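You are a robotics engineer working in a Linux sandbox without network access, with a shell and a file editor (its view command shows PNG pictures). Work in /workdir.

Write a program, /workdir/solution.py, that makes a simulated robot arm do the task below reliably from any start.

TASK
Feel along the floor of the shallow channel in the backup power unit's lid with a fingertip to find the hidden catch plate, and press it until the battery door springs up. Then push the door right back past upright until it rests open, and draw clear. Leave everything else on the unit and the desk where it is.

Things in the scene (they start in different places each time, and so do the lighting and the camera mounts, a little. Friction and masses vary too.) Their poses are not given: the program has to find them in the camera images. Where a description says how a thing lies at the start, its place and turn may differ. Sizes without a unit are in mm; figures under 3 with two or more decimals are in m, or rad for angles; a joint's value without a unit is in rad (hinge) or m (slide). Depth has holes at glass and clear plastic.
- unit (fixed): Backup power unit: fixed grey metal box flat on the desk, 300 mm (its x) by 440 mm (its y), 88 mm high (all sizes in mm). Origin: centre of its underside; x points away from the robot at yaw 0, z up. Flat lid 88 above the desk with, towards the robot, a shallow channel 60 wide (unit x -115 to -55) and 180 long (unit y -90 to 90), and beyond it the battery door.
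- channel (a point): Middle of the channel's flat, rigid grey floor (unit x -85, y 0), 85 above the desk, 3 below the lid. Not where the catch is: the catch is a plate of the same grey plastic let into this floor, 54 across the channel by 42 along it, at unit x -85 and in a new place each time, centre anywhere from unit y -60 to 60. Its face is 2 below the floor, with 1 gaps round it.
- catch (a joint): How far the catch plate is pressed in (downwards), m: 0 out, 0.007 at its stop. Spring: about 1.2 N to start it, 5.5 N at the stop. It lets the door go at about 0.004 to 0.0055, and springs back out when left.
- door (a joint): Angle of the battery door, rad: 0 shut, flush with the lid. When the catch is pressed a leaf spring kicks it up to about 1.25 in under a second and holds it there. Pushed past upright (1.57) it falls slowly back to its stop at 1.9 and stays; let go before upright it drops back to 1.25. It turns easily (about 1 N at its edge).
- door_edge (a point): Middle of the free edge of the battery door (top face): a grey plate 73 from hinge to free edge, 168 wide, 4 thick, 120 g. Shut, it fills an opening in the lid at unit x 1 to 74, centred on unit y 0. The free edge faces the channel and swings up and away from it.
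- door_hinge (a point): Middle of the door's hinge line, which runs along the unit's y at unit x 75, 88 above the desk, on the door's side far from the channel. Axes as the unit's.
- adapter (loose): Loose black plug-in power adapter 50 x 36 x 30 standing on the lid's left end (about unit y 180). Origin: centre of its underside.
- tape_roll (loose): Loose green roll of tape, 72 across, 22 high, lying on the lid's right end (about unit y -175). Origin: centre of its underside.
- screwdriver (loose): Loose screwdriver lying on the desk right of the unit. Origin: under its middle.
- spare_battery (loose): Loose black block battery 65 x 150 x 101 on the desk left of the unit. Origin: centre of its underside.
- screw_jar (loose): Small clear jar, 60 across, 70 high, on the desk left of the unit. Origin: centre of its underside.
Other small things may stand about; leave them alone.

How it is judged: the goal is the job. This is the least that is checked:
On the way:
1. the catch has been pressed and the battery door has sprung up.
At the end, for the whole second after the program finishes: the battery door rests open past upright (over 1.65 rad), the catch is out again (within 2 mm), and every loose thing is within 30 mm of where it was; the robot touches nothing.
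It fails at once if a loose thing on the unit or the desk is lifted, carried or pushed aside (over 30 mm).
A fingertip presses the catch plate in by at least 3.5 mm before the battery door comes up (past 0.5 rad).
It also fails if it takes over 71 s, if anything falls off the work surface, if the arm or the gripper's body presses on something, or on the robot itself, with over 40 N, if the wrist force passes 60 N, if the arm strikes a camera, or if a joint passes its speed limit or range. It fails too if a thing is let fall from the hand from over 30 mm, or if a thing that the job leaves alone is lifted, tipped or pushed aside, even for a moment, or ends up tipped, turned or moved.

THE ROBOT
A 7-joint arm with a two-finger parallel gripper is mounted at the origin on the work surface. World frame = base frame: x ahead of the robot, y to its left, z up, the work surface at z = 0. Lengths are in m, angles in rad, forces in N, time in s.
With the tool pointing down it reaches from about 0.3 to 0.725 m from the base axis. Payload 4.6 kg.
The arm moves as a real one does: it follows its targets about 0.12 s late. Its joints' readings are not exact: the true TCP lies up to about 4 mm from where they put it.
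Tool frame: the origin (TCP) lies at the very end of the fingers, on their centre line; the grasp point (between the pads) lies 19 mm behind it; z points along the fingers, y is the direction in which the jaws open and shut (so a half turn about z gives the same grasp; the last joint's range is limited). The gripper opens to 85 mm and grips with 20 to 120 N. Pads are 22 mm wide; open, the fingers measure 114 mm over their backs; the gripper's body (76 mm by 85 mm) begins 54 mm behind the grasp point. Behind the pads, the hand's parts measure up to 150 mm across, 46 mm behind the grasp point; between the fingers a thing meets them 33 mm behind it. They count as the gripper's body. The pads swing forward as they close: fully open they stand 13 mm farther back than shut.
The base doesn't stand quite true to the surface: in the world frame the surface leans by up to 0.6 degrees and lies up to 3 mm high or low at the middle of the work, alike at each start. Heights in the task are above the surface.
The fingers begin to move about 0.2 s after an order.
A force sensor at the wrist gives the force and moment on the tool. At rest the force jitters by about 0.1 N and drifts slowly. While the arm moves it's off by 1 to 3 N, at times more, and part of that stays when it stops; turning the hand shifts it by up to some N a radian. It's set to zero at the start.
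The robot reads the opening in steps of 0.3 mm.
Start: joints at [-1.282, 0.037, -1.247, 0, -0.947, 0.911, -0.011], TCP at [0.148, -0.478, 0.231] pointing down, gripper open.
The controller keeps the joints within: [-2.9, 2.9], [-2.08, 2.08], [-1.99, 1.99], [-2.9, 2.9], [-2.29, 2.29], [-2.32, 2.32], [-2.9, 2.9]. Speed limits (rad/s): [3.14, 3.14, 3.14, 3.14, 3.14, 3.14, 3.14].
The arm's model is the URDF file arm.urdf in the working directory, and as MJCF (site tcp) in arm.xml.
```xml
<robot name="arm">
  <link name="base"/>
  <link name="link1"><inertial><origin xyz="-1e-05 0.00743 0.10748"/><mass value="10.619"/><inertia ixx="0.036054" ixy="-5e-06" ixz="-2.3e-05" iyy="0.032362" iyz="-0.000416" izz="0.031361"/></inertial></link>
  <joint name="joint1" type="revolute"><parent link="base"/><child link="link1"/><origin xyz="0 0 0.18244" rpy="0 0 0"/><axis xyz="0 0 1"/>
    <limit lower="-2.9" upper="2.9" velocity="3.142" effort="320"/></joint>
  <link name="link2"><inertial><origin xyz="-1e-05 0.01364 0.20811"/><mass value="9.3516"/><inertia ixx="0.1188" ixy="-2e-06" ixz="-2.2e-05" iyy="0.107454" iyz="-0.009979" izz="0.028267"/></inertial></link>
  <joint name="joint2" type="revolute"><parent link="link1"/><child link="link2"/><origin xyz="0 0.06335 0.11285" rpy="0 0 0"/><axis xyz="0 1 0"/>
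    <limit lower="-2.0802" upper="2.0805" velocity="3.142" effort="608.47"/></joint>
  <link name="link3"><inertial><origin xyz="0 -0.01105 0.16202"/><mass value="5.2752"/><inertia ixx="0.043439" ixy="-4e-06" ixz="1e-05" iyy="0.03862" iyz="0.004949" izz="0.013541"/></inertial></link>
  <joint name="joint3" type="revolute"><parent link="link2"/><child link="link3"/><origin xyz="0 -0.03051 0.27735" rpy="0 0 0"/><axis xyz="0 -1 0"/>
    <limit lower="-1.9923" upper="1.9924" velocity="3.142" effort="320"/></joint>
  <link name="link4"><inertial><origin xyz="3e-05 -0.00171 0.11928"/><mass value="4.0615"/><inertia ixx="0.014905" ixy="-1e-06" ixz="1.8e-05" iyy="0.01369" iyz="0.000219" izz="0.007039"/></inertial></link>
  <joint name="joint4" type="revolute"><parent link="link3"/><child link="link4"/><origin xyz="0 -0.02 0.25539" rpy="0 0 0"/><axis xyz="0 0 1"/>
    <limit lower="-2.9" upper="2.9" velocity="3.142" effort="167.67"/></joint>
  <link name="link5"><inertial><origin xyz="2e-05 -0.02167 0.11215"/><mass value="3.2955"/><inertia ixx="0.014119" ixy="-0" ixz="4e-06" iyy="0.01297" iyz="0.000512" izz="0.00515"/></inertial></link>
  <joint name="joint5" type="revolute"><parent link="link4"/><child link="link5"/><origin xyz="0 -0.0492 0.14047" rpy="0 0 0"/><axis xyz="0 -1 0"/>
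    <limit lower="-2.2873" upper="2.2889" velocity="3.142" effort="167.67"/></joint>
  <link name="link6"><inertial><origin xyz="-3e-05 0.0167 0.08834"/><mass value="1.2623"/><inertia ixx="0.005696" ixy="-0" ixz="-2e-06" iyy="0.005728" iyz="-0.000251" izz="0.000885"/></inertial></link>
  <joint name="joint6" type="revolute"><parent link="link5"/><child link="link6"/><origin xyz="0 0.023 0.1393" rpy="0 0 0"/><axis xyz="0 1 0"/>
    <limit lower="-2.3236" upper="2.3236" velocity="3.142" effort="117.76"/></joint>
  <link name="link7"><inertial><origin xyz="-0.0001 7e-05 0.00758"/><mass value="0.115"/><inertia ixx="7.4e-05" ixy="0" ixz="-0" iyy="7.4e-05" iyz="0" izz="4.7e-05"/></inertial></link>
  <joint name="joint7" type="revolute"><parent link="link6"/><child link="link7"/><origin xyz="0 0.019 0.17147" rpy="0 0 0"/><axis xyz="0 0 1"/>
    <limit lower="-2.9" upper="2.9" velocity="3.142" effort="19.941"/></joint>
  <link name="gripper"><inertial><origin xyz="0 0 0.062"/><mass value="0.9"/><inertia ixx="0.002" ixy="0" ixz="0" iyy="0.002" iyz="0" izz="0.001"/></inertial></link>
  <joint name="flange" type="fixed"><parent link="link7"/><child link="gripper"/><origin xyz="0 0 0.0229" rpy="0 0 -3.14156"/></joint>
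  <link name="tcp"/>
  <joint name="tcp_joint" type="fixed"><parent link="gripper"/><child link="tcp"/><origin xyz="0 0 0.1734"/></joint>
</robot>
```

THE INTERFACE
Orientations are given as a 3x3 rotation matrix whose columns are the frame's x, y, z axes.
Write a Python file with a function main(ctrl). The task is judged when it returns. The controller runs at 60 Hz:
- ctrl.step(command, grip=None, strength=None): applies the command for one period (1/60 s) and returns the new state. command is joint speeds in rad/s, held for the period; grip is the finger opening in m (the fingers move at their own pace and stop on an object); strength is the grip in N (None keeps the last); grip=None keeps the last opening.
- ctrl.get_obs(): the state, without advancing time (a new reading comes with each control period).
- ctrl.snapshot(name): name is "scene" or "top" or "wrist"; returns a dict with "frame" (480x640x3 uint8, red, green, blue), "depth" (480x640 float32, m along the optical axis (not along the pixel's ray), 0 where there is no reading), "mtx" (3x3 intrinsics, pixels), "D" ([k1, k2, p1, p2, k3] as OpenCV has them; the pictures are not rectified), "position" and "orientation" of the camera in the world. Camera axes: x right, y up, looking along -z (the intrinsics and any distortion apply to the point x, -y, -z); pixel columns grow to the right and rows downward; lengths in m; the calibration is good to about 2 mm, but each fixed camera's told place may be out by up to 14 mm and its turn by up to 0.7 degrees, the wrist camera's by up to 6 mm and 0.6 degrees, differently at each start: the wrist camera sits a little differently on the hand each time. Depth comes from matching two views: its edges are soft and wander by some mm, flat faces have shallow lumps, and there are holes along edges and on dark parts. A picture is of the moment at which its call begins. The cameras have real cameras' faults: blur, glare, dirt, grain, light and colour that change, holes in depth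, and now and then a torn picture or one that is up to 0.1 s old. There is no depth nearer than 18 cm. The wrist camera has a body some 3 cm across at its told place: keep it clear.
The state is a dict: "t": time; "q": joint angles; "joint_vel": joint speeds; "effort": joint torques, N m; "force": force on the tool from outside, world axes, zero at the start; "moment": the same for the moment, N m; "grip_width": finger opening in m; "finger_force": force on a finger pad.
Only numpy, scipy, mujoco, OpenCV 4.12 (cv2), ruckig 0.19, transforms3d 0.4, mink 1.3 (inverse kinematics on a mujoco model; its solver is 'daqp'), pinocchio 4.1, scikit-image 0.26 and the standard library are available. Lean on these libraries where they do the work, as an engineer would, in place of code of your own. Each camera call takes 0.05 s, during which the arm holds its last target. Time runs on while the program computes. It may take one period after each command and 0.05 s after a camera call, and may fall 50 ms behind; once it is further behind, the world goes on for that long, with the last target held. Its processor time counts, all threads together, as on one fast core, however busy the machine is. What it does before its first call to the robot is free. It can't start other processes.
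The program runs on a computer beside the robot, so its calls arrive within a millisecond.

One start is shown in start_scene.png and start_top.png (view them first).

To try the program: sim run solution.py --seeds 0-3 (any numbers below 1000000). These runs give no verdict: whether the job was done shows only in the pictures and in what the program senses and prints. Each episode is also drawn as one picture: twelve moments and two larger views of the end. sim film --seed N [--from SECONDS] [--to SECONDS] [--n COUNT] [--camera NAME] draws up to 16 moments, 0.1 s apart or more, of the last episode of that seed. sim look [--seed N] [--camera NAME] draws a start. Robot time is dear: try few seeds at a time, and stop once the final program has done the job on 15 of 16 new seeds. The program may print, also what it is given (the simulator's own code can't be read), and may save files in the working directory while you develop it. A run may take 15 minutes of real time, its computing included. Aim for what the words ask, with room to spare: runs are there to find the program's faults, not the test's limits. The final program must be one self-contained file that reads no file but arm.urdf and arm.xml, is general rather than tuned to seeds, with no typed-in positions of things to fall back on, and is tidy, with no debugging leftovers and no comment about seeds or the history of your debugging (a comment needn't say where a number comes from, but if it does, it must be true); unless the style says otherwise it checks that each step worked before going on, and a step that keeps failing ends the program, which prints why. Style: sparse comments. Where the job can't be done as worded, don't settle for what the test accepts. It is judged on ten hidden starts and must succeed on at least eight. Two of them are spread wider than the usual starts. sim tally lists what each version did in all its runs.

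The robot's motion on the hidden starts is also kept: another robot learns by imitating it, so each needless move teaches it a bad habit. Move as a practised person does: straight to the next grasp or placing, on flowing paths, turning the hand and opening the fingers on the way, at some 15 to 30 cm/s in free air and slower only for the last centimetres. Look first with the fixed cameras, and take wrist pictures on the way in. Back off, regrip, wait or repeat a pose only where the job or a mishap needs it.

View /workdir/start_scene.png

View /workdir/start_top.png

```bash
cd /workdir; ls -la; cat arm.xml; sim --help; nproc
```

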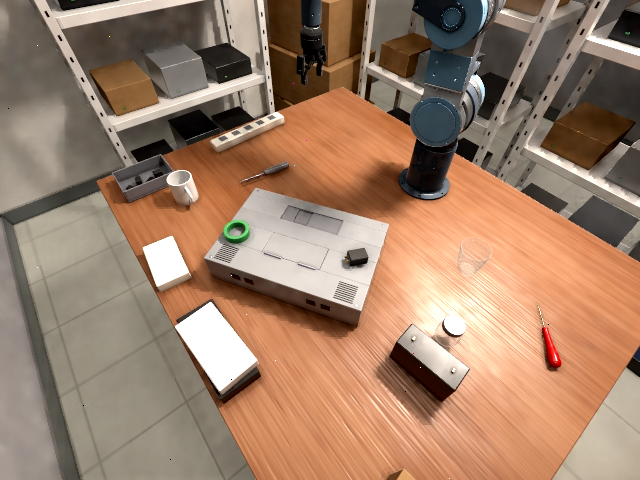

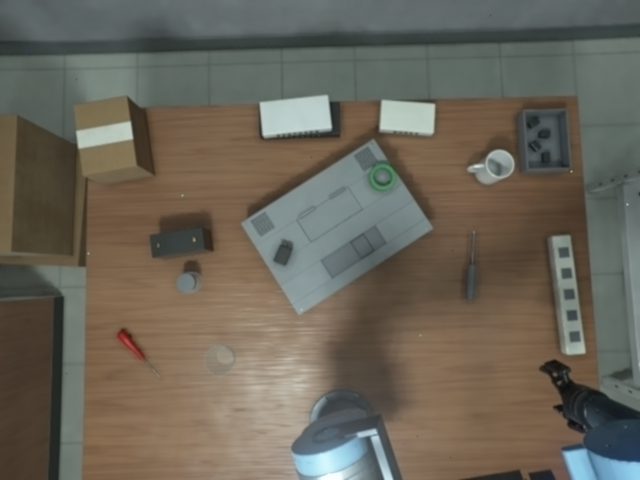

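```text
total 744
drwxr-xr-x  3 agent agent   4096 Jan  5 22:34 .
drwxr-xr-x 23 root  root    4096 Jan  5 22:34 ..
-rw-r--r--  1 agent agent   3485 Jan  1  1970 arm.urdf
-rw-r--r--  1 agent agent   2422 Jan  1  1970 arm.xml
drwxr-xr-x  2 agent agent   4096 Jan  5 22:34 pics
-rw-r--r--  1 agent agent 444729 Jan  1  1970 start_scene.png
-rw-r--r--  1 agent agent 292928 Jan  1  1970 start_top.png
<mujoco model="arm">
  <compiler angle="radian" eulerseq="XYZ"/>
  <worldbody>
    <body name="link1" pos="0 0 0.18244" euler="0 0 0">
      <joint name="joint1" axis="0 0 1" range="-2.9 2.9" armature="2.44"/>
      <inertial pos="-1e-05 0.00743 0.10748" mass="10.619" fullinertia="0.036054 0.032362 0.031361 -5e-06 -2.3e-05 -0.000416"/>
      <body name="link2" pos="0 0.06335 0.11285" euler="0 0 0">
        <joint name="joint2" axis="0 1 0" range="-2.0802 2.0805" armature="5.05"/>
        <inertial pos="-1e-05 0.01364 0.20811" mass="9.3516" fullinertia="0.1188 0.107454 0.028267 -2e-06 -2.2e-05 -0.009979"/>
        <body name="link3" pos="0 -0.03051 0.27735" euler="0 0 0">
          <joint name="joint3" axis="0 -1 0" range="-1.9923 1.9924" armature="2.29"/>
          <inertial pos="0 -0.01105 0.16202" mass="5.2752" fullinertia="0.043439 0.03862 0.013541 -4e-06 1e-05 0.004949"/>
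          <body name="link4" pos="0 -0.02 0.25539" euler="0 0 0">
            <joint name="joint4" axis="0 0 1" range="-2.9 2.9" armature="4.25"/>
            <inertial pos="3e-05 -0.00171 0.11928" mass="4.0615" fullinertia="0.014905 0.01369 0.007039 -1e-06 1.8e-05 0.000219"/>
            <body name="link5" pos="0 -0.0492 0.14047" euler="0 0 0">
              <joint name="joint5" axis="0 -1 0" range="-2.2873 2.2889" armature="2.46"/>
              <inertial pos="2e-05 -0.02167 0.11215" mass="3.2955" fullinertia="0.014119 0.01297 0.00515 -0 4e-06 0.000512"/>
              <body name="link6" pos="0 0.023 0.1393" euler="0 0 0">
                <joint name="joint6" axis="0 1 0" range="-2.3236 2.3236" armature="0.734"/>
                <inertial pos="-3e-05 0.0167 0.08834" mass="1.2623" fullinertia="0.005696 0.005728 0.000885 -0 -2e-06 -0.000251"/>
                <body name="link7" pos="0 0.019 0.17147" euler="0 0 0">
                  <joint name="joint7" axis="0 0 1" range="-2.9 2.9" armature="0.155"/>
                  <inertial pos="-0.0001 7e-05 0.00758" mass="0.115" fullinertia="7.4e-05 7.4e-05 4.7e-05 0 -0 0"/>
                  <body name="gripper" pos="0 0 0.0229" euler="0 0 -3.14156">
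                    <inertial pos="0 0 0.062" mass="0.9" diaginertia="0.002 0.002 0.001"/>
                    <site name="tcp" pos="0 0 0.1734"/>
                  </body>
                </body>
              </body>
            </body>
          </body>
        </body>
      </body>
    </body>
  </worldbody>
</mujoco>usage: sim [-h] {run,look,film,tally} ...

positional arguments:
  {run,look,film,tally}

options:
  -h, --help            show this help message and exit
4
```

```bash
cd /workdir; for c in run look film tally; do sim $c --help; done; mkdir -p d
cat > grab.py <<'E'
import numpy as np, pickle, time, os
def main(ctrl):
    o={n:ctrl.snapshot(n) for n in ("top","scene","wrist")}
    o['obs']=ctrl.get_obs()
    k="%.5f"%o['top']['position'][0]
    pickle.dump(o,open(f"d/s_{k}.pkl","wb"))
    print(k)
    for n in ("top","scene","wrist"):
        print(n,{a:np.round(b,4).tolist() for a,b in o[n].items() if a not in('frame','depth')})
    print(o['obs'])
E
sim run grab.py --seeds 0-7
```

```text
usage: sim run [-h] [--seeds SEEDS] [--film] program

positional arguments:
  program

options:
  -h, --help     show this help message and exit
  --seeds SEEDS
  --film
usage: sim look [-h] [--seed SEED] [--camera CAMERA]

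options:
  -h, --help       show this help message and exit
  --seed SEED
  --camera CAMERA
usage: sim film [-h] [--seed SEED] [--from START] [--to STOP] [--n N]
                [--camera CAMERA]

options:
  -h, --help       show this help message and exit
  --seed SEED
  --from START
  --to STOP
  --n N
  --camera CAMERA
usage: sim tally [-h] [program]

positional arguments:
  program

options:
  -h, --help  show this help message and exit
seed 0: ran (1.45 s)
  peaks (forces smoothed over 0.04 s; joint_speed as a share of its limit): {'wrist_N': 0.04, 'joint_speed': 0.0}
  printed:
    0.44498
    top {'mtx': [[423.28, 0.0, 319.5], [0.0, 423.28, 239.5], [0.0, 0.0, 1.0]], 'D': [-0.05, 0.06, 0.0, 0.0, 0.0], 'position': [0.445, 0.029, 1.2359], 'orientation': [[-0.013, 0.9975, -0.0693], [-0.9999, -0.0129, 0.0021], [0.0012, 0.0694, 0.9976]]}
    scene {'mtx': [[327.9556, 0.0, 319.5], [0.0, 327.9556, 239.5], [0.0, 0.0, 1.0]], 'D': [-0.0058, 0.0002, 0.0, 0.0, 0.0], 'position': [0.8807, 0.4738, 0.8085], 'orientation': [[-0.7659, -0.499, 0.4055], [0.6427, -0.6102, 0.4632], [0.0163, 0.6154, 0.7881]]}
    wrist {'mtx': [[432.4, 0.0, 320.5], [0.0, 432.2, 239.9], [0.0, 0.0, 1.0]], 'D': [-0.028, 0.0185, 0.0, 0.0, 0.0], 'position': [0.1526, -0.5451, 0.3725], 'orientation': [[-0.9554, 0.2847, 0.0784], [-0.2953, -0.9217, -0.2514], [0.0007, -0.2633, 0.9647]]}
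    {'t': 0.15, 'q': array([-1.28230772e+00,  3.71923318e-02, -1.24695786e+00,  3.59049638e-05,
           -9.47185638e-01,  9.10703313e-01, -1.13057653e-02]), 'joint_vel': array([ 4.69579001e-04,  5.42276963e-04, -1.49580061e-04,  1.15131732e-04,
            9.29623077e-04,  2.04853621e-04,  4.29859053e-05]), 'effort': array([ 1.33051665e-01, -5.00696514e+01,  5.26091611e+01, -3.05297039e+00,
            5.29621128e+00,  1.07797729e-03, -5.83135881e-02]), 'force': array([-0.00888372,  0.07058631, -0.06171691]), 'moment': array([ 0.00461921, -0.01207547, -0.00390359]), 'finger_force': 0.0, 'grip_width': 0.08534599999999999}
seed 1: ran (1.45 s)
  peaks (forces smoothed over 0.04 s; joint_speed as a share of its limit): {'wrist_N': 0.04, 'joint_speed': 0.0}
  printed:
    0.41763
    top {'mtx': [[423.28, 0.0, 319.5], [0.0, 423.28, 239.5], [0.0, 0.0, 1.0]], 'D': [-0.05, 0.06, 0.0, 0.0, 0.0], 'position': [0.4176, 0.0426, 1.2507], 'orientation': [[-0.0199, 0.9966, -0.0797], [-0.9998, -0.0205, -0.0063], [-0.0079, 0.0796, 0.9968]]}
    scene {'mtx': [[327.9556, 0.0, 319.5], [0.0, 327.9556, 239.5], [0.0, 0.0, 1.0]], 'D': [-0.0058, 0.0002, 0.0, 0.0, 0.0], 'position': [0.8868, 0.4547, 0.7624], 'orientation': [[-0.7423, -0.5236, 0.418], [0.67, -0.5886, 0.4524], [0.0092, 0.6159, 0.7878]]}
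    wrist {'mtx': [[432.4, 0.0, 320.5], [0.0, 432.2, 239.9], [0.0, 0.0, 1.0]], 'D': [-0.028, 0.0185, 0.0, 0.0, 0.0], 'position': [0.1526, -0.5451, 0.3725], 'orientation': [[-0.9554, 0.2847, 0.0784], [-0.2953, -0.9217, -0.2514], [0.0007, -0.2633, 0.9647]]}
    {'t': 0.15, 'q': array([-1.28229458e+00,  3.71870084e-02, -1.24696917e+00,  9.55989263e-05,
           -9.47191959e-01,  9.10702189e-01, -1.13205177e-02]), 'joint_vel': array([-0.00052209,  0.00028086, -0.00024825, -0.00112141, -0.00056365,
           -0.00037963,  0.00020216]), 'effort': array([ 5.08816792e-02, -5.00676722e+01,  5.26412202e+01, -3.01664767e+00,
            5.32682683e+00,  2.76106596e-02, -1.12324723e-02]), 'force': array([0.04168589, 0.00754503, 0.00221607]), 'moment': array([-0.0007151 , -0.00541692, -0.01073818]), 'finger_force': 0.0, 'grip_width': 0.08534599999999999}
seed 2: ran (1.45 s)
  peaks (forces smoothed over 0.04 s; joint_speed as a share of its limit): {'wrist_N': 0.04, 'joint_speed': 0.0}
  printed:
    0.43612
    top {'mtx': [[423.28, 0.0, 319.5], [0.0, 423.28, 239.5], [0.0, 0.0, 1.0]], 'D': [-0.05, 0.06, 0.0, 0.0, 0.0], 'position': [0.4361, 0.0557, 1.2649], 'orientation': [[0.0134, 0.9968, -0.0786], [-0.9996, 0.0151, 0.022], [0.0231, 0.0783, 0.9967]]}
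    scene {'mtx': [[327.9556, 0.0, 319.5], [0.0, 327.9556, 239.5], [0.0, 0.0, 1.0]], 'D': [-0.0058, 0.0002, 0.0, 0.0, 0.0], 'position': [0.8974, 0.4864, 0.7862], 'orientation': [[-0.7602, -0.5094, 0.4031], [0.6496, -0.5876, 0.4825], [-0.0089, 0.6287, 0.7776]]}
    wrist {'mtx': [[432.4, 0.0, 320.5], [0.0, 432.2, 239.9], [0.0, 0.0, 1.0]], 'D': [-0.028, 0.0185, 0.0, 0.0, 0.0], 'position': [0.1526, -0.5451, 0.3725], 'orientation': [[-0.9554, 0.2847, 0.0784], [-0.2953, -0.9217, -0.2514], [0.0007, -0.2633, 0.9647]]}
    {'t': 0.15, 'q': array([-1.28227000e+00,  3.71997495e-02, -1.24693878e+00,  3.56233708e-05,
           -9.47225384e-01,  9.10655166e-01, -1.13098661e-02]), 'joint_vel': array([ 0.00066447, -0.00028697,  0.00102039, -0.00054548, -0.00039768,
            0.00074166,  0.00099616]), 'effort': array([ 1.28508679e-01, -5.01276229e+01,  5.26102658e+01, -3.05982705e+00,
            5.40459438e+00, -9.13925503e-03,  5.63802861e-05]), 'force': array([-0.07793119,  0.00512948, -0.00054698]), 'moment': array([ 0.01153866, -0.00680883, -0.01398873]), 'finger_force': 0.0, 'grip_width': 0.08534599999999999}
seed 3: ran (1.45 s)
  peaks (forces smoothed over 0.04 s; joint_speed as a share of its limit): {'wrist_N': 0.04, 'joint_speed': 0.0}
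  printed:
    0.44822
    top {'mtx': [[423.28, 0.0, 319.5], [0.0, 423.28, 239.5], [0.0, 0.0, 1.0]], 'D': [-0.05, 0.06, 0.0, 0.0, 0.0], 'position': [0.4482, 0.0394, 1.264], 'orientation': [[0.0237, 0.9987, -0.0452], [-0.9997, 0.0235, -0.0057], [-0.0046, 0.0454, 0.999]]}
    scene {'mtx': [[327.9556, 0.0, 319.5], [0.0, 327.9556, 239.5], [0.0, 0.0, 1.0]], 'D': [-0.0058, 0.0002, 0.0, 0.0, 0.0], 'position': [0.8992, 0.4728, 0.7881], 'orientation': [[-0.7579, -0.5124, 0.4038], [0.6523, -0.5898, 0.476], [-0.0057, 0.6241, 0.7813]]}
    wrist {'mtx': [[432.4, 0.0, 320.5], [0.0, 432.2, 239.9], [0.0, 0.0, 1.0]], 'D': [-0.028, 0.0185, 0.0, 0.0, 0.0], 'position': [0.1526, -0.5451, 0.3725], 'orientation': [[-0.9554, 0.2847, 0.0784], [-0.2953, -0.9217, -0.2514], [0.0007, -0.2633, 0.9647]]}
    {'t': 0.15, 'q': array([-1.28231547e+00,  3.72101440e-02, -1.24694609e+00,  5.93399628e-05,
           -9.47160443e-01,  9.10701386e-01, -1.13258707e-02]), 'joint_vel': array([ 4.67921036e-04,  5.30268832e-04,  6.02300212e-04, -2.63026820e-04,
            8.43174584e-05,  5.35224461e-04, -6.19741403e-04]), 'effort': array([ 2.00748720e-01, -5.00416571e+01,  5.26980253e+01, -3.04207656e+00,
            5.37855640e+00, -4.92131019e-02, -4.27467367e-02]), 'force': array([-0.01293545, -0.03981548, -0.08718333]), 'moment': array([-0.00800781, -0.01864478,  0.01107661]), 'finger_force': 0.0, 'grip_width': 0.08534599999999999}
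seed 4: ran (1.45 s)
  peaks (forces smoothed over 0.04 s; joint_speed as a share of its limit): {'wrist_N': 0.04, 'joint_speed': 0.0}
  printed:
    0.42033
    top {'mtx': [[423.28, 0.0, 319.5], [0.0, 423.28, 239.5], [0.0, 0.0, 1.0]], 'D': [-0.05, 0.06, 0.0, 0.0, 0.0], 'position': [0.4203, 0.0283, 1.2505], 'orientation': [[0.0067, 0.9966, -0.0827], [-0.9998, 0.0053, -0.0167], [-0.0162, 0.0828, 0.9964]]}
    scene {'mtx': [[327.9556, 0.0, 319.5], [0.0, 327.9556, 239.5], [0.0, 0.0, 1.0]], 'D': [-0.0058, 0.0002, 0.0, 0.0, 0.0], 'position': [0.896, 0.4954, 0.7946], 'orientation': [[-0.7385, -0.5173, 0.4325], [0.6743, -0.5672, 0.4729], [0.0006, 0.6409, 0.7676]]}
    wrist {'mtx': [[432.4, 0.0, 320.5], [0.0, 432.2, 239.9], [0.0, 0.0, 1.0]], 'D': [-0.028, 0.0185, 0.0, 0.0, 0.0], 'position': [0.1526, -0.5451, 0.3725], 'orientation': [[-0.9554, 0.2847, 0.0784], [-0.2953, -0.9217, -0.2514], [0.0007, -0.2633, 0.9647]]}
    {'t': 0.15, 'q': array([-1.28228437e+00,  3.72009595e-02, -1.24697986e+00,  5.70581458e-05,
           -9.47183092e-01,  9.10678611e-01, -1.12801650e-02]), 'joint_vel': array([-5.80371928e-04,  4.45847506e-04,  8.40339319e-05, -5.49448050e-04,
           -1.19028957e-04, -9.73571930e-04,  3.10832951e-04]), 'effort': array([ 1.01702614e-01, -5.00154390e+01,  5.25794041e+01, -3.10812440e+00,
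            5.33147290e+00, -1.94241732e-02,  1.01598017e-02]), 'force': array([ 0.09821745, -0.04778365,  0.10827576]), 'moment': array([-0.01223331,  0.00622039, -0.00687286]), 'finger_force': 0.0, 'grip_width': 0.08534599999999999}
seed 5: ran (1.45 s)
  peaks (forces smoothed over 0.04 s; joint_speed as a share of its limit): {'wrist_N': 0.04, 'joint_speed': 0.0}
  printed:
    0.43171
    top {'mtx': [[423.28, 0.0, 319.5], [0.0, 423.28, 239.5], [0.0, 0.0, 1.0]], 'D': [-0.05, 0.06, 0.0, 0.0, 0.0], 'position': [0.4317, 0.0518, 1.2405], 'orientation': [[-0.0215, 0.9976, -0.0662], [-0.9996, -0.0203, 0.0185], [0.0171, 0.0666, 0.9976]]}
    scene {'mtx': [[327.9556, 0.0, 319.5], [0.0, 327.9556, 239.5], [0.0, 0.0, 1.0]], 'D': [-0.0058, 0.0002, 0.0, 0.0, 0.0], 'position': [0.8908, 0.4666, 0.791], 'orientation': [[-0.7885, -0.471, 0.3956], [0.6148, -0.6226, 0.4841], [0.0183, 0.6249, 0.7805]]}
    wrist {'mtx': [[432.4, 0.0, 320.5], [0.0, 432.2, 239.9], [0.0, 0.0, 1.0]], 'D': [-0.028, 0.0185, 0.0, 0.0, 0.0], 'position': [0.1526, -0.5451, 0.3725], 'orientation': [[-0.9554, 0.2847, 0.0784], [-0.2953, -0.9217, -0.2514], [0.0007, -0.2633, 0.9647]]}
    {'t': 0.15, 'q': array([-1.28229378e+00,  3.71847617e-02, -1.24694990e+00,  6.78110138e-05,
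           -9.47203144e-01,  9.10696181e-01, -1.12987483e-02]), 'joint_vel': array([ 6.99607898e-04,  1.14741857e-03, -4.23024551e-04, -6.05375923e-04,
           -4.78619116e-05, -6.08147034e-04, -4.32005959e-04]), 'effort': array([ 1.68025113e-01, -5.00774484e+01,  5.25792966e+01, -3.06418758e+00,
            5.32212958e+00,  9.77333816e-03,  5.78596911e-02]), 'force': array([-0.11940709, -0.1385061 ,  0.05703573]), 'moment': array([ 0.01420576, -0.00843399,  0.00233345]), 'finger_force': 0.0, 'grip_width': 0.08534599999999999}
seed 6: ran (1.45 s)
  peaks (forces smoothed over 0.04 s; joint_speed as a share of its limit): {'wrist_N': 0.04, 'joint_speed': 0.0}
  printed:
    0.45536
    top {'mtx': [[423.28, 0.0, 319.5], [0.0, 423.28, 239.5], [0.0, 0.0, 1.0]], 'D': [-0.05, 0.06, 0.0, 0.0, 0.0], 'position': [0.4554, 0.0278, 1.2486], 'orientation': [[0.0159, 0.9983, -0.0568], [-0.9999, 0.0162, 0.0055], [0.0064, 0.0567, 0.9984]]}
    scene {'mtx': [[327.9556, 0.0, 319.5], [0.0, 327.9556, 239.5], [0.0, 0.0, 1.0]], 'D': [-0.0058, 0.0002, 0.0, 0.0, 0.0], 'position': [0.8842, 0.4747, 0.7999], 'orientation': [[-0.7578, -0.5161, 0.3992], [0.6525, -0.6009, 0.4617], [0.0016, 0.6104, 0.7921]]}
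    wrist {'mtx': [[432.4, 0.0, 320.5], [0.0, 432.2, 239.9], [0.0, 0.0, 1.0]], 'D': [-0.028, 0.0185, 0.0, 0.0, 0.0], 'position': [0.1526, -0.5451, 0.3725], 'orientation': [[-0.9554, 0.2847, 0.0784], [-0.2953, -0.9217, -0.2514], [0.0007, -0.2633, 0.9647]]}
    {'t': 0.15, 'q': array([-1.28231646e+00,  3.71705641e-02, -1.24692013e+00,  5.56780874e-05,
           -9.47147871e-01,  9.10694320e-01, -1.13088882e-02]), 'joint_vel': array([-0.00070784,  0.00037983,  0.00034287, -0.00064851, -0.00046312,
            0.00242497,  0.00067772]), 'effort': array([ 1.01547587e-01, -5.00871973e+01,  5.27084755e+01, -3.07631607e+00,
            5.31947956e+00, -2.78404980e-02,  4.48601665e-02]), 'force': array([ 0.06814034,  0.00053064, -0.10421641]), 'moment': array([0.01941388, 0.01106145, 0.01465805]), 'finger_force': 0.0, 'grip_width': 0.08534599999999999}
seed 7: ran (1.45 s)
  peaks (forces smoothed over 0.04 s; joint_speed as a share of its limit): {'wrist_N': 0.04, 'joint_speed': 0.0}
  printed:
    0.41237
    top {'mtx': [[423.28, 0.0, 319.5], [0.0, 423.28, 239.5], [0.0, 0.0, 1.0]], 'D': [-0.05, 0.06, 0.0, 0.0, 0.0], 'position': [0.4124, 0.029, 1.2368], 'orientation': [[0.0335, 0.9955, -0.089], [-0.9993, 0.0321, -0.0169], [-0.014, 0.0895, 0.9959]]}
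    scene {'mtx': [[327.9556, 0.0, 319.5], [0.0, 327.9556, 239.5], [0.0, 0.0, 1.0]], 'D': [-0.0058, 0.0002, 0.0, 0.0, 0.0], 'position': [0.8727, 0.4632, 0.7644], 'orientation': [[-0.7595, -0.509, 0.405], [0.6505, -0.587, 0.482], [-0.0076, 0.6295, 0.7769]]}
    wrist {'mtx': [[432.4, 0.0, 320.5], [0.0, 432.2, 239.9], [0.0, 0.0, 1.0]], 'D': [-0.028, 0.0185, 0.0, 0.0, 0.0], 'position': [0.1526, -0.5451, 0.3725], 'orientation': [[-0.9554, 0.2847, 0.0784], [-0.2953, -0.9217, -0.2514], [0.0007, -0.2633, 0.9647]]}
    {'t': 0.15, 'q': array([-1.28231692e+00,  3.71565321e-02, -1.24698090e+00,  8.08197236e-05,
           -9.47174015e-01,  9.10684382e-01, -1.12979547e-02]), 'joint_vel': array([ 6.51054041e-04,  5.26384744e-04, -9.54045277e-05, -7.37009640e-04,
            3.37775157e-05, -9.76250185e-05, -3.40303175e-04]), 'effort': array([ 6.34709750e-02, -5.00613655e+01,  5.25902793e+01, -3.04328244e+00,
            5.37140766e+00,  4.06305112e-02,  2.78751605e-02]), 'force': array([-0.04484943, -0.03648889, -0.16586905]), 'moment': array([ 0.00600173, -0.01521774,  0.00077326]), 'finger_force': 0.0, 'grip_width': 0.08534599999999999}
8 run
```

```bash
cd /workdir; i=0; for k in 0.44498 0.41763 0.43612 0.44822 0.42033 0.43171 0.45536 0.41237; do mv d/s_$k.pkl d/s$i.pkl; i=$((i+1)); done
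cat > v.py <<'E'
import pickle,numpy as np,cv2,mujoco
S=[pickle.load(open(f'd/s{i}.pkl','rb')) for i in range(8)]
ims=[s['top']['frame'][40:400,100:560,::-1] for s in S]
cv2.imwrite('a.png',np.vstack([np.hstack(ims[:4]),np.hstack(ims[4:])]))
def dv(d,a,b): 
    o=cv2.applyColorMap(np.uint8(np.clip((d-a)/(b-a),0,1)*255),cv2.COLORMAP_TURBO);o[d==0]=0;return o
s=S[0]
cv2.imwrite('b.png',np.vstack([np.hstack([dv(s['top']['depth'],1.05,1.3),dv(s['scene']['depth'],.6,1.3)]),np.hstack([s['wrist']['frame'][...,::-1],dv(s['wrist']['depth'],.1,.6)])]))
m=mujoco.MjModel.from_xml_path('arm.xml');d=mujoco.MjData(m);d.qpos[:]=s['obs']['q'];mujoco.mj_forward(m,d)
R=d.site_xmat[0].reshape(3,3);p=d.site_xpos[0];print(p,R);print(R.T@(s['wrist']['position']-p));print(R.T@s['wrist']['orientation'])
E
python v.py; ls pics
```

View /workdir/a.png

View /workdir/b.png

```text
[ 0.14763395 -0.47759059  0.23113564] [[ 2.95302243e-01 -9.55403881e-01 -9.40163570e-05]
 [-9.55403782e-01 -2.95302255e-01  4.37838180e-04]
 [-4.46075539e-04 -3.94710135e-05 -9.99999900e-01]]
[ 0.06590637  0.01515408 -0.14140639]
[[ 1.30483821e-05  9.64828433e-01  2.62880380e-01]
 [ 9.99999752e-01  1.72516593e-04 -6.82809774e-04]
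 [-7.04145512e-04  2.62880323e-01 -9.64828192e-01]]
```

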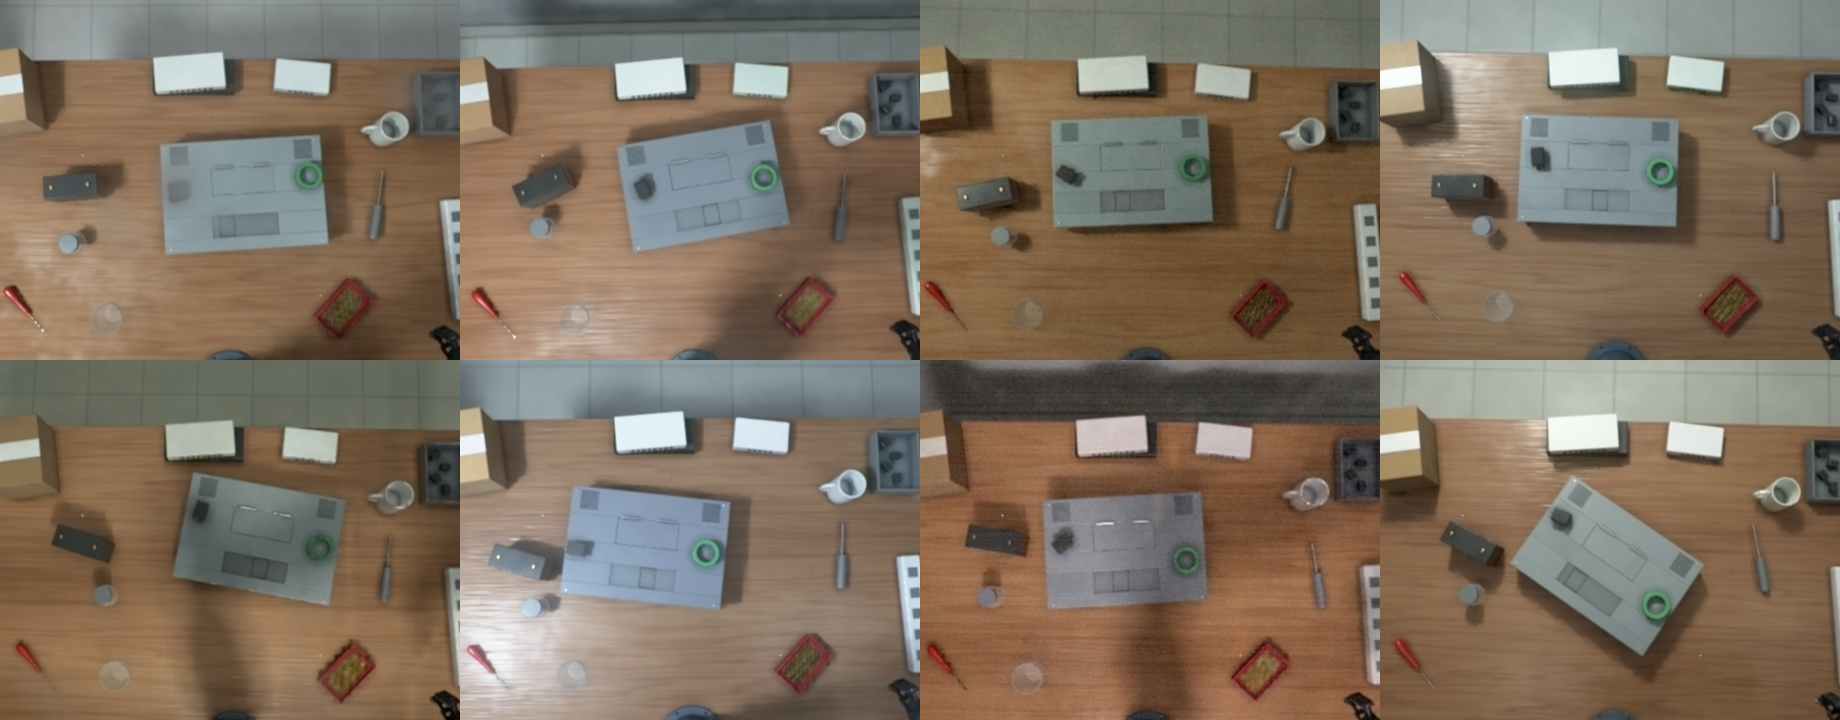

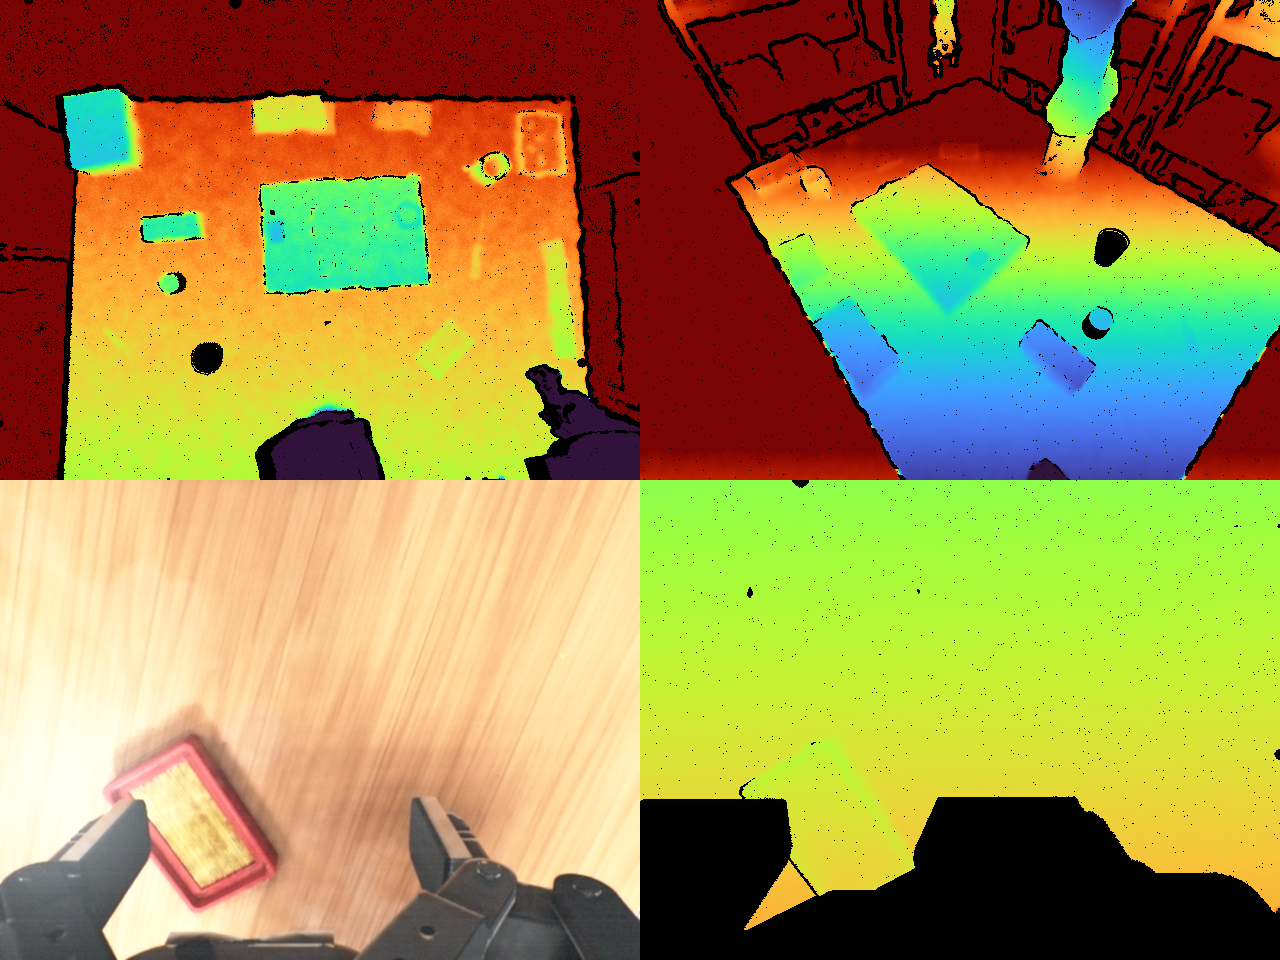

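```bash
cd /workdir; cat > base.py <<'E'
import cv2
import mink
import mujoco
import numpy as np
from ruckig import InputParameter, Ruckig, Trajectory
from scipy.spatial.transform import Rotation

cv2.setNumThreads(1)
DT = 1 / 60
UNIT_SIZE = np.array([0.300, 0.440])
LID_HEIGHT = 0.088

def turn(yaw):
    return Rotation.from_euler("z", yaw).as_matrix()

def cloud(shot, stride=2):
    v, u = np.mgrid[0:480:stride, 0:640:stride]
    depth = shot["depth"][v, u]
    seen = depth > 0
    pixels = np.stack([u[seen], v[seen]], 1).astype(np.float32)
    xy = cv2.undistortPoints(pixels[:, None], np.asarray(shot["mtx"]), np.asarray(shot["D"]))[:, 0]
    rays = np.c_[xy[:, 0], -xy[:, 1], -np.ones(len(xy))]
    return rays * depth[seen, None] @ np.transpose(shot["orientation"]) + shot["position"]

def find_unit(shot):
    pts = cloud(shot)
    pts = pts[(pts[:, 0] > 0.1) & (pts[:, 0] < 1.0) & (abs(pts[:, 1]) < 0.6)]
    basis = np.c_[pts[:, :2], np.ones(len(pts))]
    height = pts[:, 2]
    for band in (0.04, 0.015, 0.008):
        desk = abs(height) < band
        plane = np.linalg.lstsq(basis[desk], pts[desk, 2], rcond=None)[0]
        height = pts[:, 2] - basis @ plane
    near = height > -0.03
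    xy = pts[near, :2]
    votes = np.select([abs(height[near] - LID_HEIGHT) < 0.012, height[near] < 0.05], [1.0, -1.0])
    cell, n = 0.005, 480
    box = tuple(int(s) for s in np.round(UNIT_SIZE[::-1] / cell))
    def fit(yaw):
        axes = turn(yaw)[:2, :2]
        ij = (xy @ axes / cell + n / 2).astype(int)
        grid = np.bincount(ij[:, 0] * n + ij[:, 1], votes, n * n).reshape(n, n).astype(np.float32)
        _, score, _, (j, i) = cv2.minMaxLoc(cv2.boxFilter(grid, -1, box, normalize=False))
        return score, yaw, axes @ (np.array([i, j]) - n / 2) * cell
    yaw = 0.0
    for offsets in (np.arange(-80, 81, 8), np.arange(-5, 6)):
        score, yaw, centre = max((fit(yaw + a) for a in np.radians(offsets)), key=lambda f: f[0])
    inside = (abs((xy - centre) @ turn(yaw)[:2, :2]) < UNIT_SIZE / 2).all(1)
    return centre, yaw, score / inside.sum(), inside.sum()

class Arm:
    def __init__(self, ctrl):
        self.ctrl = ctrl
        model = mujoco.MjModel.from_xml_path("arm.xml")
        self.target, self.actual = mink.Configuration(model), mink.Configuration(model)
        self.tool = mink.FrameTask("tcp", "site", position_cost=1.0, orientation_cost=0.5)
        self.posture = mink.PostureTask(model, cost=2e-3, gain=0.02)
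        self.limits = [mink.ConfigurationLimit(model, min_distance_from_limits=0.05),
                       mink.VelocityLimit(model, {f"joint{i}": 2.0 for i in range(1, 8)})]
        self.obs = ctrl.get_obs()
        self.target.update(self.obs["q"])
        self.posture.set_target(self.obs["q"])
        pose = self.target.get_transform_frame_to_world("tcp", "site").as_matrix()
        self.pose = np.r_[pose[:3, 3], np.arctan2(pose[1, 0], pose[0, 0])]
        self.speed = np.zeros(4)
        self.log=[]; self.tag=0
    def tip(self):
        self.actual.update(self.obs["q"])
        return self.actual.get_transform_frame_to_world("tcp", "site").translation()
    def step(self, pose):
        rotation = mink.SO3.from_matrix(turn(pose[3]) @ np.diag([1.0, -1.0, -1.0]))
        self.tool.set_target(mink.SE3.from_rotation_and_translation(rotation, pose[:3]))
        command = mink.solve_ik(self.target, [self.tool, self.posture], DT, "daqp", damping=1e-8, limits=self.limits)
        self.target.integrate_inplace(command, DT)
        self.speed, self.pose = (pose - self.pose) / DT, pose
        self.obs = self.ctrl.step(command, grip=0.0, strength=40)
        self.log.append(np.r_[self.obs['t'],self.tag,self.pose,self.tip(),self.obs['force'],self.obs['moment'],self.obs['grip_width'],self.obs['finger_force'],self.obs['q']])
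    def move(self, goal, v=0.25):
        i=InputParameter(4); i.current_position=self.pose; i.current_velocity=self.speed; i.target_position=goal
        i.max_velocity=[v,v,v,1.2]; i.max_acceleration=[.8,.8,.8,3]; i.max_jerk=[5,5,5,20]
        tr=Trajectory(4); Ruckig(4).calculate(i,tr)
        for t in np.arange(DT,tr.duration+DT,DT): self.step(np.array(tr.at_time(min(t,tr.duration))[0]))
E
cat > t.py <<'E'
from base import *
import pickle,time
for i in range(8):
    s=pickle.load(open(f'd/s{i}.pkl','rb'))
    for n in('top','scene'):
        t=time.time();r=find_unit(s[n]);print(i,n,r,time.time()-t)
E
python t.py
cat base.py > e1.py; cat >> e1.py <<'E'
import pickle
def main(ctrl):
    a=Arm(ctrl); top=ctrl.snapshot('top'); c,yaw,*_=find_unit(top); c2,y2,*_=find_unit(ctrl.snapshot('scene')); c=(c+c2)/2; yaw=(yaw+y2)/2
    W=lambda x,y,z: np.r_[turn(yaw)@[x,y,z]+np.r_[c,0],yaw]
    shots=[]
    def hold(n):
        for _ in range(n): a.step(a.pose)
    for z in (.21,.17,.13,.10):
        a.move(W(-.085,-.06,z)); hold(20); shots.append((ctrl.snapshot('wrist'),a.obs))
    a.tag=1; f0=a.obs['force'].copy()
    while a.obs['force'][2]-f0[2]<4 and a.pose[2]>.068: a.step(a.pose+[0,0,-.005*DT,0])
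    a.tag=2; hold(40); shots.append((ctrl.snapshot('wrist'),a.obs))
    a.tag=3
    for k in range(300):
        f=a.obs['force'][2]-f0[2]
        a.step(a.pose+np.r_[turn(yaw)@[0,.025*min(1,k/15),(f-5)*.0001],0]*DT)
        if np.linalg.norm(a.obs['force']-f0)>25: break
    a.tag=4; hold(20)
    a.move(a.pose+[0,0,.05,0]); hold(20)
    pickle.dump(dict(shots=shots,log=np.array(a.log),c=c,yaw=yaw),open("d/e_%.3f.pkl"%top['position'][0],'wb'))
E
sim run e1.py --seeds 0-1; ls d pics; python -c "import matplotlib"
```

```text
0 top (array([ 0.54176502, -0.04111772]), np.float64(0.03490658503988659), np.float64(0.9401225836869401), np.int64(4242)) 0.13629984855651855
0 scene (array([ 0.52295088, -0.04268937]), np.float64(0.05235987755982989), np.float64(0.9189632545931758), np.int64(3048)) 0.13699865341186523
1 top (array([ 0.55393359, -0.01351205]), np.float64(0.15707963267948966), np.float64(0.9451127819548872), np.int64(3990)) 0.13574528694152832
1 scene (array([ 0.56560368, -0.03663976]), np.float64(0.13962634015954636), np.float64(0.9136442141623489), np.int64(3474)) 0.12946057319641113
2 top (array([0.61311044, 0.0521592 ]), np.float64(0.05235987755982989), np.float64(0.9412496888225044), np.int64(4017)) 0.05094790458679199
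2 scene (array([0.59261449, 0.06109878]), np.float64(0.05235987755982989), np.float64(0.9056214543579164), np.int64(3878)) 0.048692941665649414
3 top (array([0.58604531, 0.05478044]), np.float64(-0.017453292519943295), np.float64(0.9374376869391825), np.int64(4012)) 0.1316983699798584
3 scene (array([0.585, 0.06 ]), np.float64(0.0), np.float64(0.9394887845592071), np.int64(3834)) 0.12630057334899902
4 top (array([ 0.58283831, -0.06745004]), np.float64(-0.19198621771937624), np.float64(0.9525862068965517), np.int64(3944)) 0.04257535934448242
4 scene (array([ 0.58664698, -0.06760413]), np.float64(-0.15707963267948966), np.float64(0.9431855500821018), np.int64(3045)) 0.04051637649536133
5 top (array([0.54920464, 0.12399302]), np.float64(-0.12217304763960307), np.float64(0.9510829885616938), np.int64(4109)) 0.13766169548034668
5 scene (array([0.54798594, 0.11406756]), np.float64(-0.12217304763960307), np.float64(0.9242424242424242), np.int64(4158)) 0.14260435104370117
6 top (array([0.55190414, 0.06365394]), np.float64(0.06981317007977318), np.float64(0.9491894507621582), np.int64(4133)) 0.051553964614868164
6 scene (array([0.56153099, 0.06933933]), np.float64(0.06981317007977318), np.float64(0.8809704321455648), np.int64(3957)) 0.046311378479003906
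7 top (array([0.50724664, 0.02829917]), np.float64(-0.5759586531581288), np.float64(0.9484732824427481), np.int64(4192)) 0.14545369148254395
7 scene (array([0.49466658, 0.03646875]), np.float64(-0.5759586531581288), np.float64(0.9551043751787246), np.int64(3497)) 0.12124848365783691
seed 0: ran (17.6 s)
  peaks (forces smoothed over 0.04 s; joint_speed as a share of its limit): {'wrist_N': 19.55, 'joint_speed': 0.24}
seed 1: ran (15.33 s)
  peaks (forces smoothed over 0.04 s; joint_speed as a share of its limit): {'wrist_N': 36.04, 'joint_speed': 0.25}
seed 0 drawn, picture: /workdir/pics/film_10_0.png
seed 1 drawn, picture: /workdir/pics/film_10_1.png
2 run
d:
e_0.418.pkl
e_0.445.pkl
s0.pkl
s1.pkl
s2.pkl
s3.pkl
s4.pkl
s5.pkl
s6.pkl
s7.pkl

pics:
film_10_0.png
film_10_1.png
Traceback (most recent call last):
  File "<string>", line 1, in <module>
    import matplotlib
ModuleNotFoundError: No module named 'matplotlib'
```

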